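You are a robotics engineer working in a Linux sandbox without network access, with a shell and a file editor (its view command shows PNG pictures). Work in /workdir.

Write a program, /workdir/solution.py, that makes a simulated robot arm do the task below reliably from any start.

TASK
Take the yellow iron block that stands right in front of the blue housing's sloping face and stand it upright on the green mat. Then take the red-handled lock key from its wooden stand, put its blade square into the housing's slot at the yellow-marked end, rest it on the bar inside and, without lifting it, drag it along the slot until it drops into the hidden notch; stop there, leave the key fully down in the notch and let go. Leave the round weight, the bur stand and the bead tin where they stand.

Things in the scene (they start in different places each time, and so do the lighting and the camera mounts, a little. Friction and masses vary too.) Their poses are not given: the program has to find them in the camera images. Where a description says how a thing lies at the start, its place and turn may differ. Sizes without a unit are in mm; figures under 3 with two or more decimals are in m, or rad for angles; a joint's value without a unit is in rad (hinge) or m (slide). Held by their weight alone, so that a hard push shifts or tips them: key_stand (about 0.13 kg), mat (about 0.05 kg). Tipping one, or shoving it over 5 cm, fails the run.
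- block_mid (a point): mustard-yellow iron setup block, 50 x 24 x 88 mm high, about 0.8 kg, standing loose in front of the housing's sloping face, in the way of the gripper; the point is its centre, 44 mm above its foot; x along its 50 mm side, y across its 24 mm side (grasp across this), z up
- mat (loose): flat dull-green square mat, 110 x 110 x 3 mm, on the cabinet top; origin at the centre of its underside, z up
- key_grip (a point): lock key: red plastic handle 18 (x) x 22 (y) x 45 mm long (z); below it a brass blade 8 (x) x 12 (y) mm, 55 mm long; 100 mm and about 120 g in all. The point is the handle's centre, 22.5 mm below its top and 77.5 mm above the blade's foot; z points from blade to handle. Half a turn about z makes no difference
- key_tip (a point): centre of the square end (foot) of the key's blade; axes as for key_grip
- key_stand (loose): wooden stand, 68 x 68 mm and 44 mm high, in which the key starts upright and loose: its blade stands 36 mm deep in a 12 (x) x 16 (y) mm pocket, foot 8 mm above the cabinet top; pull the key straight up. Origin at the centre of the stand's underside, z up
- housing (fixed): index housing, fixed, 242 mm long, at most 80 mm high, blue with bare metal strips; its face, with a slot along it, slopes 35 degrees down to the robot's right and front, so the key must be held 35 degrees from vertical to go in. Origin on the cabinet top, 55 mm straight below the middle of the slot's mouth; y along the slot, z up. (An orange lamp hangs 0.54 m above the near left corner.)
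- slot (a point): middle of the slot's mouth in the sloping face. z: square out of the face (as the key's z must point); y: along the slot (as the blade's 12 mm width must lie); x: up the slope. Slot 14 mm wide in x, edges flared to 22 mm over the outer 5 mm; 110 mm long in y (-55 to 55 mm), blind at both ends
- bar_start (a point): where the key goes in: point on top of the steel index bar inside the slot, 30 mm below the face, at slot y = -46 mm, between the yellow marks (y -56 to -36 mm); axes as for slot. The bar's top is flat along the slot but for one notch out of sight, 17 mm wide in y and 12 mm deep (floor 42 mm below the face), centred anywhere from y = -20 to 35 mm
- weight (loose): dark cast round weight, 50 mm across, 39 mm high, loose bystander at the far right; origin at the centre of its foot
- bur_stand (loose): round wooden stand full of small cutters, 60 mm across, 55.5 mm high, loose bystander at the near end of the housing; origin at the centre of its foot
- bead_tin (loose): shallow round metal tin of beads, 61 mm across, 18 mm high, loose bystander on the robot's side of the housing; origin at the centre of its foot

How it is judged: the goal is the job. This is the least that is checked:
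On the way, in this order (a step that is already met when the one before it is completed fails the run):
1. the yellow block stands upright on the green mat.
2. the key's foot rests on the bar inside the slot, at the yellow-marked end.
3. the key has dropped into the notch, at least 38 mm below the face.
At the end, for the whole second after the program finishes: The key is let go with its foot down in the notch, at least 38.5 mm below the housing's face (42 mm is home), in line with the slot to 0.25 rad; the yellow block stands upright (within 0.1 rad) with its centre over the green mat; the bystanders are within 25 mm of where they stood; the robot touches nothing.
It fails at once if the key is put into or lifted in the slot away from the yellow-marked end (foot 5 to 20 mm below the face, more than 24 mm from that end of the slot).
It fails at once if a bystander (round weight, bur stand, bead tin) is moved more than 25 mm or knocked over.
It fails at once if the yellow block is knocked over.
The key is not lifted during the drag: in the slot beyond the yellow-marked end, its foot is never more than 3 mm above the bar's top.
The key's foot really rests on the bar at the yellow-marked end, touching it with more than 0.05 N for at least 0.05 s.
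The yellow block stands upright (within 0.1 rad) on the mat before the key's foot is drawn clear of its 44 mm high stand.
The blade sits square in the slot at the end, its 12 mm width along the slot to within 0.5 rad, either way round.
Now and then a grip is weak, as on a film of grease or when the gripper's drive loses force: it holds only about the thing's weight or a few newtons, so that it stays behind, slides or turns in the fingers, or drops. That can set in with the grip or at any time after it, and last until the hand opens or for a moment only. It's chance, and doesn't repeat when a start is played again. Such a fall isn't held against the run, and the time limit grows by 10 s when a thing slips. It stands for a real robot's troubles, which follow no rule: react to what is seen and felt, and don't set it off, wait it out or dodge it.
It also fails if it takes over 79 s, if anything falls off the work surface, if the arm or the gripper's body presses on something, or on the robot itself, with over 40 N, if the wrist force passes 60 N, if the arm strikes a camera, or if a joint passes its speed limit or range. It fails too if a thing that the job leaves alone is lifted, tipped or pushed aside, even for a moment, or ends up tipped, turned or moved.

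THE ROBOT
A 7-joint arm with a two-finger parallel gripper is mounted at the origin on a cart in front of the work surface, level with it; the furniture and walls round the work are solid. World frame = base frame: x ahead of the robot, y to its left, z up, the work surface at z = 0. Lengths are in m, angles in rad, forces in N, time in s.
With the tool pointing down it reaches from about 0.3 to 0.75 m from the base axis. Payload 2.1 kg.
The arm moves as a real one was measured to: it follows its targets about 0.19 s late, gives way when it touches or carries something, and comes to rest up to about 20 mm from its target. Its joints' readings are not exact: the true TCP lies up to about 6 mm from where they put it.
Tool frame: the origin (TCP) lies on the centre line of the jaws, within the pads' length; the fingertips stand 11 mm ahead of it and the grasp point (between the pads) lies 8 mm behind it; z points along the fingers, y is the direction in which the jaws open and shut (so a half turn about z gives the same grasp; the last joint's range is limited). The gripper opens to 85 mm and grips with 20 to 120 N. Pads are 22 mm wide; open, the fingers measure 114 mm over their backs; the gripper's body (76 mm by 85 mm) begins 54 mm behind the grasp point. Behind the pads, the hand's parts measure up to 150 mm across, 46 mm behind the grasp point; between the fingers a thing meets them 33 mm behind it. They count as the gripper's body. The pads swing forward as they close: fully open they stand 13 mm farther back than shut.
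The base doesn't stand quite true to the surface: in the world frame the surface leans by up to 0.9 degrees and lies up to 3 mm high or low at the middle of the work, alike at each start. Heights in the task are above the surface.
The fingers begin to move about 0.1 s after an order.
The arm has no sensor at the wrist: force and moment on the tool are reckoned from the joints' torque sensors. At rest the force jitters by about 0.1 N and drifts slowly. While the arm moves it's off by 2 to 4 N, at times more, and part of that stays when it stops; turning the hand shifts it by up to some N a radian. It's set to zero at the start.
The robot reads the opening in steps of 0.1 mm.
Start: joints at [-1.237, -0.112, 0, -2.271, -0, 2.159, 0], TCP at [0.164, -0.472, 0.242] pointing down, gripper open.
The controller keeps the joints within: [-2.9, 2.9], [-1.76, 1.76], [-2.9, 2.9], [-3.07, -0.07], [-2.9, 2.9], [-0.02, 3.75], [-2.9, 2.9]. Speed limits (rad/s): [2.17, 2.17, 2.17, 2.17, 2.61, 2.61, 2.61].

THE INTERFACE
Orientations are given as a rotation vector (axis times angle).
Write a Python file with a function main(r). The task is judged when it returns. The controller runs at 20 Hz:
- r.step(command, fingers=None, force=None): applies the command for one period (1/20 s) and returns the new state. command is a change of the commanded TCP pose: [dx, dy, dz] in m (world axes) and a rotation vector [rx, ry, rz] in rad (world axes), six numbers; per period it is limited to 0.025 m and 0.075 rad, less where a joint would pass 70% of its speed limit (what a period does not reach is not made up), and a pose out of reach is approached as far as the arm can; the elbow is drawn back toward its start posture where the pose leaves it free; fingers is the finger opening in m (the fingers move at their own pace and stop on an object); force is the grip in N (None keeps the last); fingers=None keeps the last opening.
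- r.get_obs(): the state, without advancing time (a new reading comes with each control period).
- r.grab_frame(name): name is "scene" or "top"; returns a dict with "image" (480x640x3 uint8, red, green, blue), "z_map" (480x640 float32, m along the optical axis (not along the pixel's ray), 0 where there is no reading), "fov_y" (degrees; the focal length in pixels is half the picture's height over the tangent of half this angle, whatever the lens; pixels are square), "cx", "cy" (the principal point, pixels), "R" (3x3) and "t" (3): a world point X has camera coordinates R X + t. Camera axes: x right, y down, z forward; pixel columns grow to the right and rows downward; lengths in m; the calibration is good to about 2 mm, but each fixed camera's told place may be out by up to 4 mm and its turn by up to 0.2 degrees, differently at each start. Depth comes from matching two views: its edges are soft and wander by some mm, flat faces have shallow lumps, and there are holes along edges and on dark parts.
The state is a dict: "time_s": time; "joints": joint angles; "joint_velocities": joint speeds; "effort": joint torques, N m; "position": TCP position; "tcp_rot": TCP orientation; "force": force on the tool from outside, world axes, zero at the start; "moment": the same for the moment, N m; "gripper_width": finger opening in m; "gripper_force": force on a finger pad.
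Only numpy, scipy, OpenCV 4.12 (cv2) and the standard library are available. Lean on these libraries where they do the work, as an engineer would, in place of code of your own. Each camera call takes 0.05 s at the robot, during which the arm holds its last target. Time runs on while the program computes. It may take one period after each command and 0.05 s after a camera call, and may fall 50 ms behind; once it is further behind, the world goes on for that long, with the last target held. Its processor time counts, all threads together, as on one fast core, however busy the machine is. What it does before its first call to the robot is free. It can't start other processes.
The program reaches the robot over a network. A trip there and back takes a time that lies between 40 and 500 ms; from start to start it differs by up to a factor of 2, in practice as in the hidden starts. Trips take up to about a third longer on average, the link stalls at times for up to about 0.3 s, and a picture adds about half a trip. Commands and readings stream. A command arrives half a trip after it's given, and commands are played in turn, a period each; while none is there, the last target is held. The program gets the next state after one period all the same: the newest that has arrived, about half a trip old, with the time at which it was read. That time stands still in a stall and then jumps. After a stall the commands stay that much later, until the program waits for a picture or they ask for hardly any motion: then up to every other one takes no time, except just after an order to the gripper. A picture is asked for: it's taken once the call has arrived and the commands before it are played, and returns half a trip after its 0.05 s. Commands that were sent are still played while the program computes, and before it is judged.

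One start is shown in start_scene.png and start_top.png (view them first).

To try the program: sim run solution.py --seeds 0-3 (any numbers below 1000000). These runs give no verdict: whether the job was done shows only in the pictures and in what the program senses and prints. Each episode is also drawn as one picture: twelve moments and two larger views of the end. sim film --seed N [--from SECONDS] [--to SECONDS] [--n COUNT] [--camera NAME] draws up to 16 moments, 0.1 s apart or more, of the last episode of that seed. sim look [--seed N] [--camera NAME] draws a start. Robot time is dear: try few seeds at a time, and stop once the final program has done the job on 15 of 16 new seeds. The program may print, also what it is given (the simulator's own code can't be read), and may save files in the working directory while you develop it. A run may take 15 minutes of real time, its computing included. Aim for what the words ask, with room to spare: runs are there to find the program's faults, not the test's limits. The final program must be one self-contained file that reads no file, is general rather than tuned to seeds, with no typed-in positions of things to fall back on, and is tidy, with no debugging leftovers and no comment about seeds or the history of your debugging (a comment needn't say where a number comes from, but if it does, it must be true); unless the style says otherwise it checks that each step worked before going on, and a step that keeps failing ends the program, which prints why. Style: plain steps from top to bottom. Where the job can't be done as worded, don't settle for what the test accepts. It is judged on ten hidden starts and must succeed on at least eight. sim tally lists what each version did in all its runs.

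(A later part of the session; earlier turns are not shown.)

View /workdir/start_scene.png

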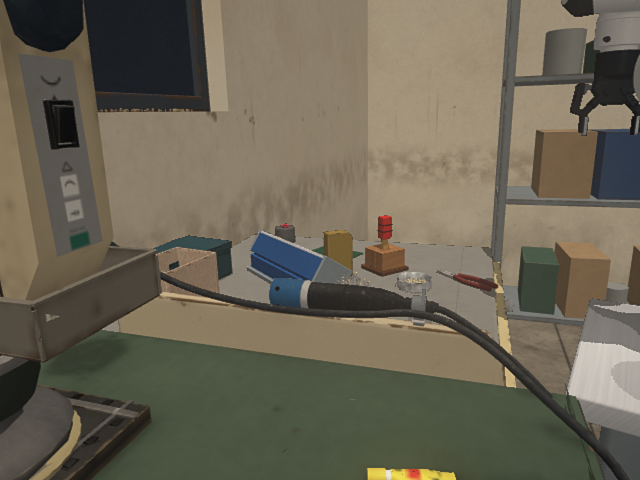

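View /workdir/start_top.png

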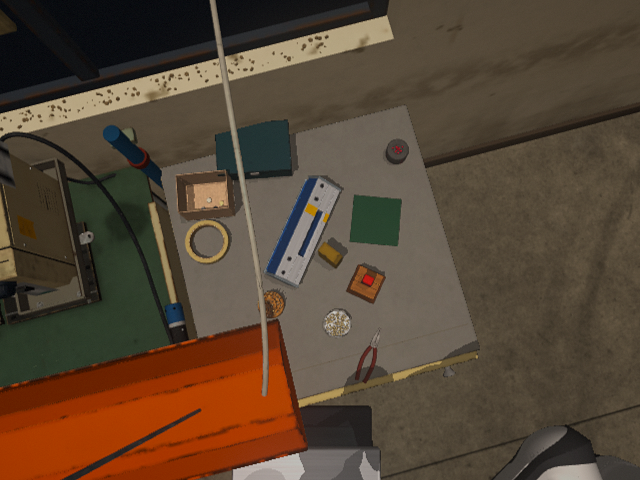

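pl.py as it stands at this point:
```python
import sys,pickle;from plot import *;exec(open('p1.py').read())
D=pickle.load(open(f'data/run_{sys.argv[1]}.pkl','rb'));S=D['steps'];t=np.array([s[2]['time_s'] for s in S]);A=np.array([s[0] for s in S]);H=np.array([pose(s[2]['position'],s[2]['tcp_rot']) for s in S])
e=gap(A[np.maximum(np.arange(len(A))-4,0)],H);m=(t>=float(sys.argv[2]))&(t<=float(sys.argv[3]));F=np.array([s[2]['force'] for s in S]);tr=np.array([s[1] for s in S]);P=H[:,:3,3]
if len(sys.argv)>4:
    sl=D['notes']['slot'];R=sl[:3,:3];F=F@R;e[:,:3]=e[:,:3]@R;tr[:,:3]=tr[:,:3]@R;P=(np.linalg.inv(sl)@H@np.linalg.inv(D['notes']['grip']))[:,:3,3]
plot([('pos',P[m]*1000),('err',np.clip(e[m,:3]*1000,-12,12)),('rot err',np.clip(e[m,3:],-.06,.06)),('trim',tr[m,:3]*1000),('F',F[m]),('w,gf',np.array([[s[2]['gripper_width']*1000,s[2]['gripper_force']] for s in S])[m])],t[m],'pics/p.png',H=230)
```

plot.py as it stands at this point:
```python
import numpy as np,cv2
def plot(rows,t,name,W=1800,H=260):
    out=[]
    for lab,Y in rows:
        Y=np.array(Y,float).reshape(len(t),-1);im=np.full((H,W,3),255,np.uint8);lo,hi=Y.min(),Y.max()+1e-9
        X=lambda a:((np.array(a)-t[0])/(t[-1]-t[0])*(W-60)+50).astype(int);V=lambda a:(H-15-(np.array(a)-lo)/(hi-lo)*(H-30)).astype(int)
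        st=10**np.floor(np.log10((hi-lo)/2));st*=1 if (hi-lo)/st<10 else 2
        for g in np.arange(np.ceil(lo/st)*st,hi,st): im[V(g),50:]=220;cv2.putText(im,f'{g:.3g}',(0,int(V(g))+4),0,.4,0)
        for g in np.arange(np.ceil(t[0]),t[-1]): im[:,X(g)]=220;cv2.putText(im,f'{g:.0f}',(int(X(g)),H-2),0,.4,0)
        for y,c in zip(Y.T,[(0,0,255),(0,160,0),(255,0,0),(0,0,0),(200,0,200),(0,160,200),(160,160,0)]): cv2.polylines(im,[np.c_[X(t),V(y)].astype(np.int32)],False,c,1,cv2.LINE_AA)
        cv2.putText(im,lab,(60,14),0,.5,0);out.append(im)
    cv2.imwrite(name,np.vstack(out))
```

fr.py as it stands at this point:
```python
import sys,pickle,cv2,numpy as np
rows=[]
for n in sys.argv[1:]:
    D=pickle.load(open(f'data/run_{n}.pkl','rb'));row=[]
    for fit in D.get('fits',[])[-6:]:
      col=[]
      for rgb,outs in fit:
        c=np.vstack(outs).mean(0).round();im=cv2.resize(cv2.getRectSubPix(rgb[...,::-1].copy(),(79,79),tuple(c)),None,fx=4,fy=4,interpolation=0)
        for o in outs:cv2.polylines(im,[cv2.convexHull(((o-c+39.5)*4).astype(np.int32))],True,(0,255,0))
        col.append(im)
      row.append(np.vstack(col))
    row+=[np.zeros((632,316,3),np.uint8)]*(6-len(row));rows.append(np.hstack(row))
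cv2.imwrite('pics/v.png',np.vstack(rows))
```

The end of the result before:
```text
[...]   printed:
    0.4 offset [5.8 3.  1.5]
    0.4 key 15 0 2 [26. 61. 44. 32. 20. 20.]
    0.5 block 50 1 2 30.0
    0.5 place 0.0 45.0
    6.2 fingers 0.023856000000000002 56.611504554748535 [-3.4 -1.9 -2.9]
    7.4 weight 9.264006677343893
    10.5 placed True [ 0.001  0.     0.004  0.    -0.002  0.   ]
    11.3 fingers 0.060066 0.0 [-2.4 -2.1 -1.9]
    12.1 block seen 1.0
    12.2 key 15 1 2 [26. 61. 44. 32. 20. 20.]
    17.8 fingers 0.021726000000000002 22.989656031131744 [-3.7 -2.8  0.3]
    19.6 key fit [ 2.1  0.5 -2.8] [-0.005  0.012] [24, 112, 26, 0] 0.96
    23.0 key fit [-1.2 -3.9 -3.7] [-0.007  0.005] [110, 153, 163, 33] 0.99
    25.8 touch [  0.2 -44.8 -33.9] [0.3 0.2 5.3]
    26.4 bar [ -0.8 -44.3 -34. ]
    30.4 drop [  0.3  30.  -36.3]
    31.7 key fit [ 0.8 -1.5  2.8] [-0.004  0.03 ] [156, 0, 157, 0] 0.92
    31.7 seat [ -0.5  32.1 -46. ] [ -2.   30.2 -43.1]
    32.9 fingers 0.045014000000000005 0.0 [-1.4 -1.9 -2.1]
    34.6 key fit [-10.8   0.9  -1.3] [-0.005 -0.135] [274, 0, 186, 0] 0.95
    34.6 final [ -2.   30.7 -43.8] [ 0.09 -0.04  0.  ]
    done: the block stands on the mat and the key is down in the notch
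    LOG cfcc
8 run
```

```bash
cd /workdir; python pl.py 304d 22 40 s; cp pics/p.png pics/p1.png; python pl.py 49c4 3 46 s; cp pics/p.png pics/p2.png; cat > cl.py <<'E'
import sys,pickle;exec(open('p1.py').read()+open('p2.py').read());from plot import plot
rows=[]
for n in sys.argv[1:]:
    D=pickle.load(open(f'data/run_{n}.pkl','rb'));S=D['steps'];lamp=find_lamp(View(D['frames'][0][1]));q=np.array([s[2]['joints'] for s in S]);F=link_frames(q);t=np.array([s[2]['time_s'] for s in S])
    c=np.array([lamp_clearance(*placed(np.array(sp)*MM,F[:,l]),lamp) for l,sp in ARM_SPHERES.items()]).T*1000
    print(n,lamp[:2,3].round(3),c.min(0).round(1),t[c.argmin(0)].round(1),'gf',sorted({round(s[2]['gripper_force'],-1) for s in S}))
    if len(sys.argv)==2:plot([('clear',np.clip(c,-20,40)),('tau1,3',[s[2]['effort'][[0,2]] for s in S]),('q3',np.c_[q[:,2],resting_joints(np.array([s[0] for s in S]))[:,2]])],t,'pics/p3.png')
E
python cl.py 304d; python cl.py 3007 0dd7 4ee7 44e4 d211 d652 d7a3 49c4 cfcc
```

View /workdir/pics/p1.png

View /workdir/pics/p3.png

View /workdir/pics/p2.png

```text
304d [ 0.246 -0.026] [  6.8  34.3  48.7 216.2] [27.  33.6  3.   2.7] gf [0.0, 20.0, 100.0]
3007 [ 0.246 -0.025] [  5.9  33.7  46.8 191.3] [25.9  3.3  3.2 17.9] gf [0.0, 80.0, 100.0]
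0dd7 [ 0.241 -0.022] [ 26.2  77.9 139.4 286.2] [ 3.1 20.6 19.9  1.8] gf [0.0, 10.0, 20.0, 100.0]
4ee7 [ 0.243 -0.028] [  8.7  -1.8  -9.5 136.4] [ 3.3 19.  19.  24.4] gf [0.0, 10.0, 20.0, 80.0, 90.0, 100.0]
44e4 [ 0.24  -0.023] [ 13.4  46.5  25.  168.4] [22.4 18.6 14.6 14.5] gf [0.0, 20.0, 60.0, 100.0]
d211 [ 0.243 -0.025] [ 10.   62.8  46.9 192.5] [22.8 16.1 21.  21.4] gf [0.0, 10.0, 20.0, 100.0]
d652 [ 0.243 -0.028] [  2.3  29.3  38.4 177.9] [22.1 19.6 19.6 19.6] gf [0.0, 50.0, 100.0]
d7a3 [ 0.242 -0.026] [ 17.1  87.7 107.6 237.4] [20.2 20.2 14.6 14.6] gf [0.0, 10.0, 50.0, 100.0]
49c4 [ 0.243 -0.026] [ 28.1  57.2  64.6 189.4] [18.1 18.  18.1 18. ] gf [0.0, 10.0, 20.0, 100.0]
cfcc [ 0.248 -0.024] [ 18.8  79.1  57.7 190.5] [21.2 18.1 13.6 13.6] gf [0.0, 20.0, 50.0, 60.0, 80.0, 90.0, 100.0]
```

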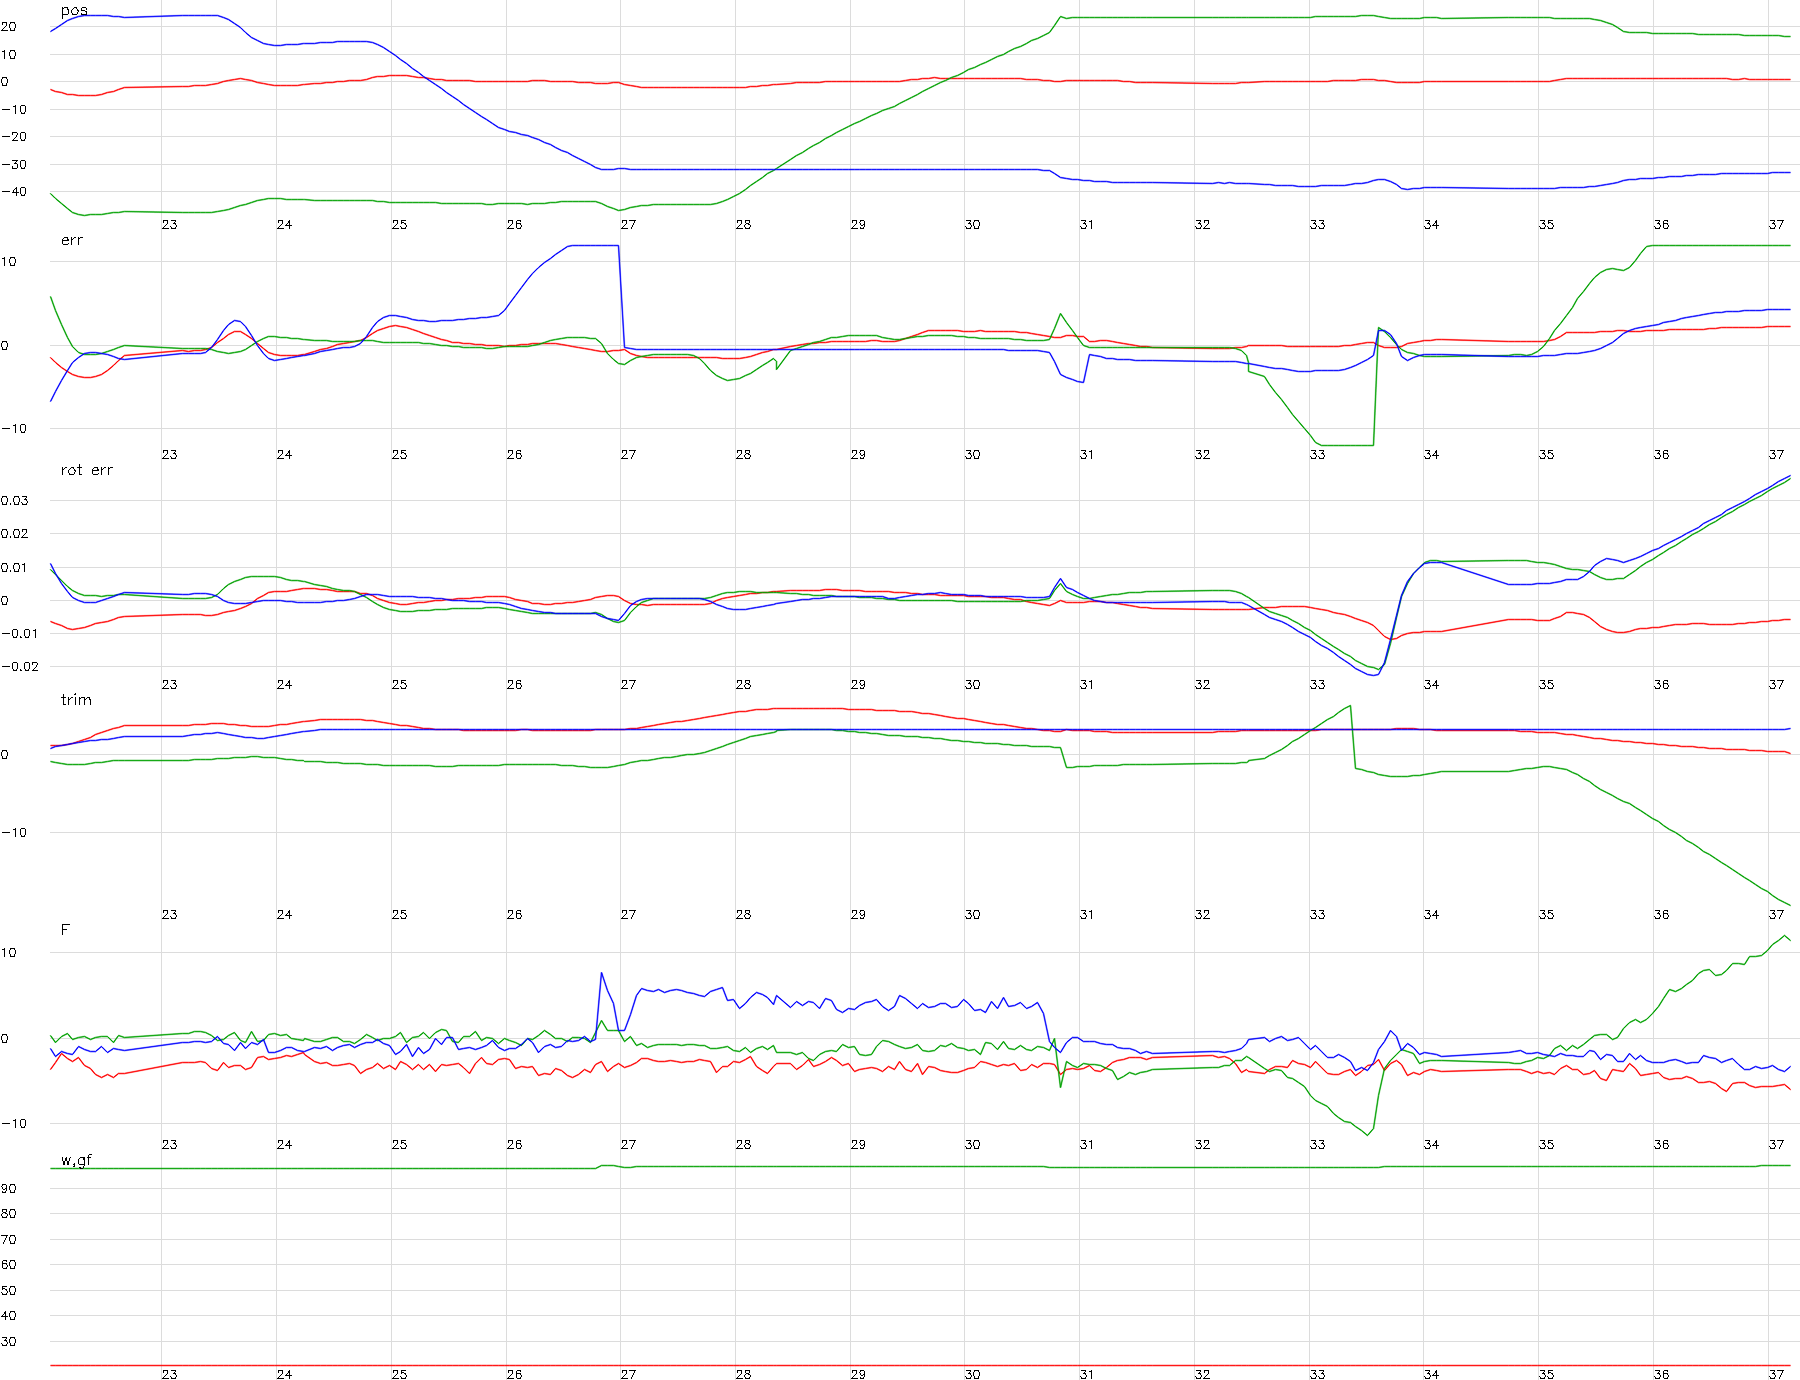

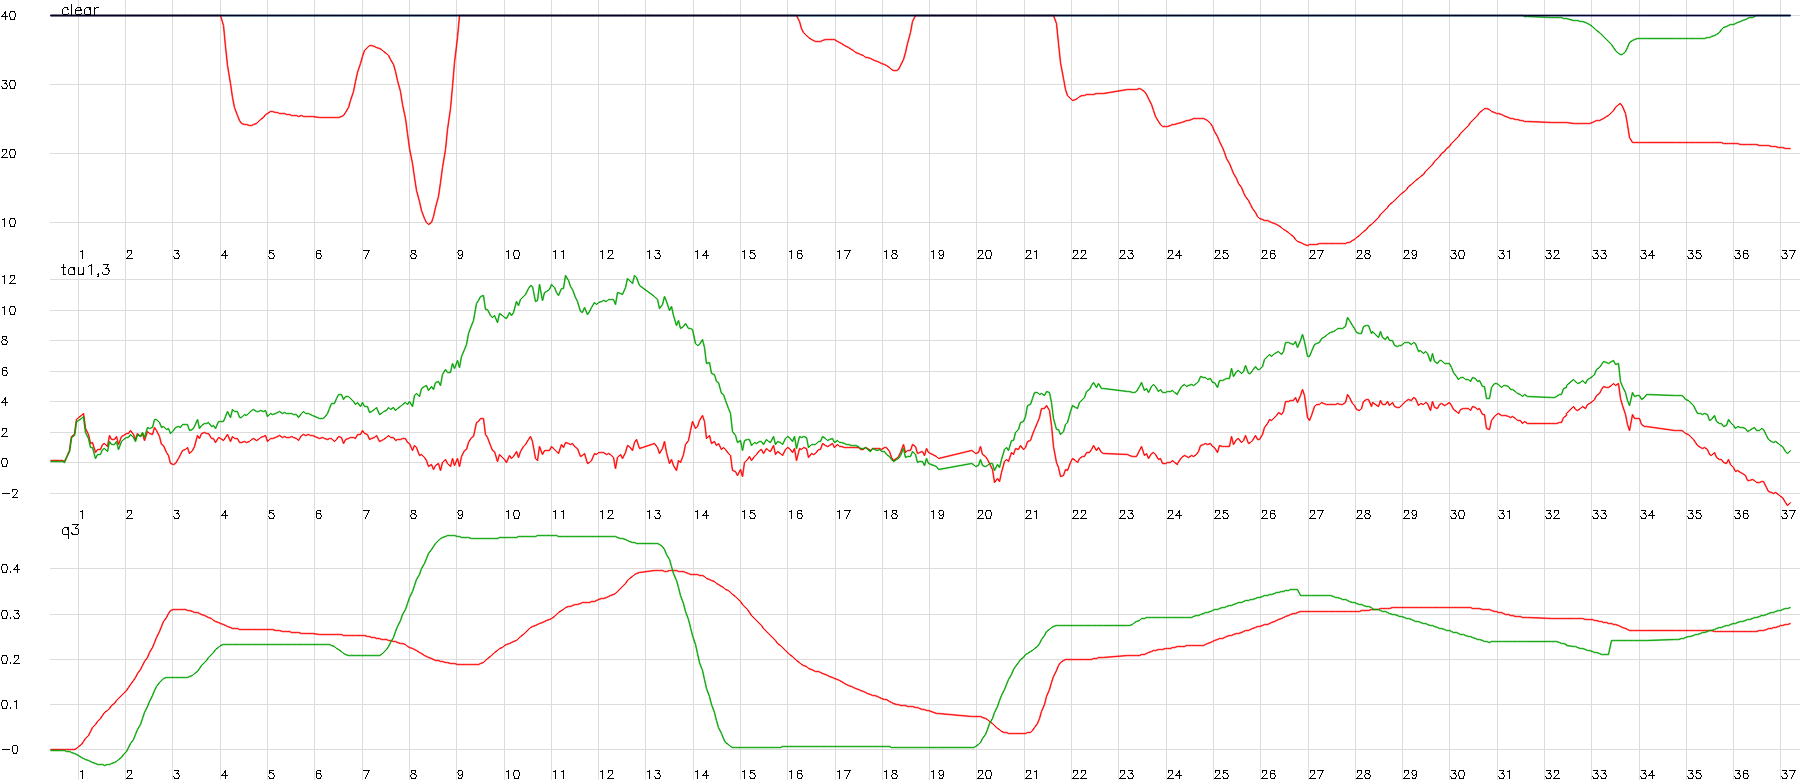

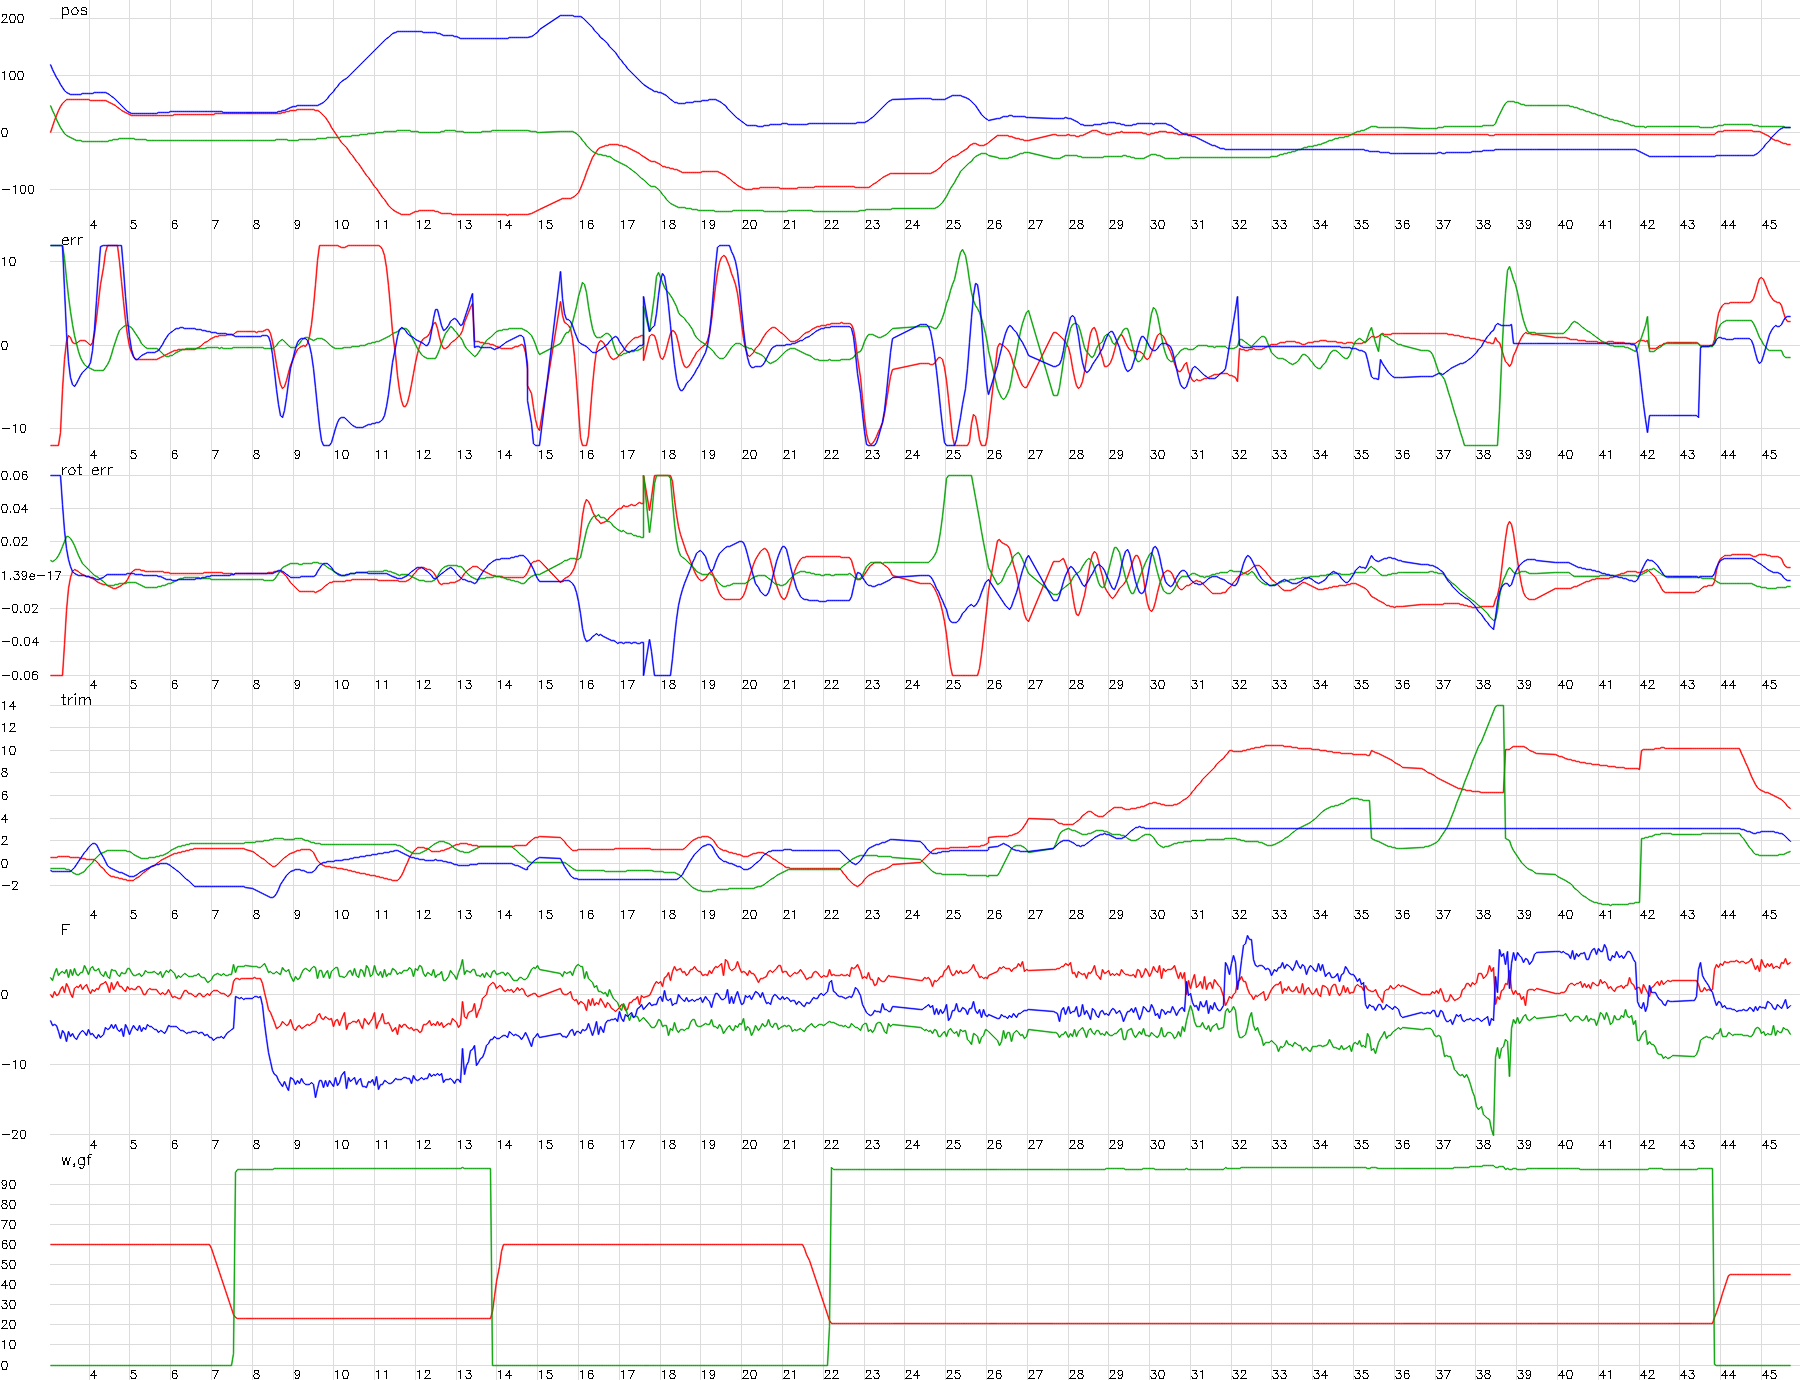

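```bash
cd /workdir; cat > cl2.py <<'E'
import sys,pickle;exec(open('p1.py').read()+open('p2.py').read());from plot import plot
HULL=LAMP_SECTION;BOX=np.array([(0,0),(0,88),(176,88),(176,0)])*MM;rows=[];lamp=pose([.244,-.024,.54],.24*Z)
for n in sys.argv[1:]:
    D=pickle.load(open(f'data/run_{n}.pkl','rb'));S=D['steps'];q=np.array([s[2]['joints'] for s in S]);F=link_frames(q);t=np.array([s[2]['time_s'] for s in S]);c=[]
    for LAMP_SECTION in(HULL,BOX):c.append(np.array([lamp_clearance(*placed(np.array(sp)*MM,F[:,l]),lamp) for l,sp in ARM_SPHERES.items()]).T*1000)
    J=jacobian(F,F[:,6]@TCP);w=np.array([np.r_[s[2]['force'],s[2]['moment']] for s in S]);tau=np.array([s[2]['effort'][0] for s in S])
    T=np.arange(0,46,.05);I=lambda y:np.interp(T,t,y)
    rows.append((n+' hull(red) box link3(green) box others(blue) tau1*5(black)',np.c_[I(np.clip(c[0].min(1),-20,40)),I(np.clip(c[1][:,0],-20,40)),I(np.clip(c[1][:,1:].min(1),-20,40)),I(np.clip(tau*5,-20,40))]))
plot(rows,T,'pics/p.png',H=240)
E
python cl2.py 304d 3007 4ee7 d652 d211 44e4
```

View /workdir/pics/p.png

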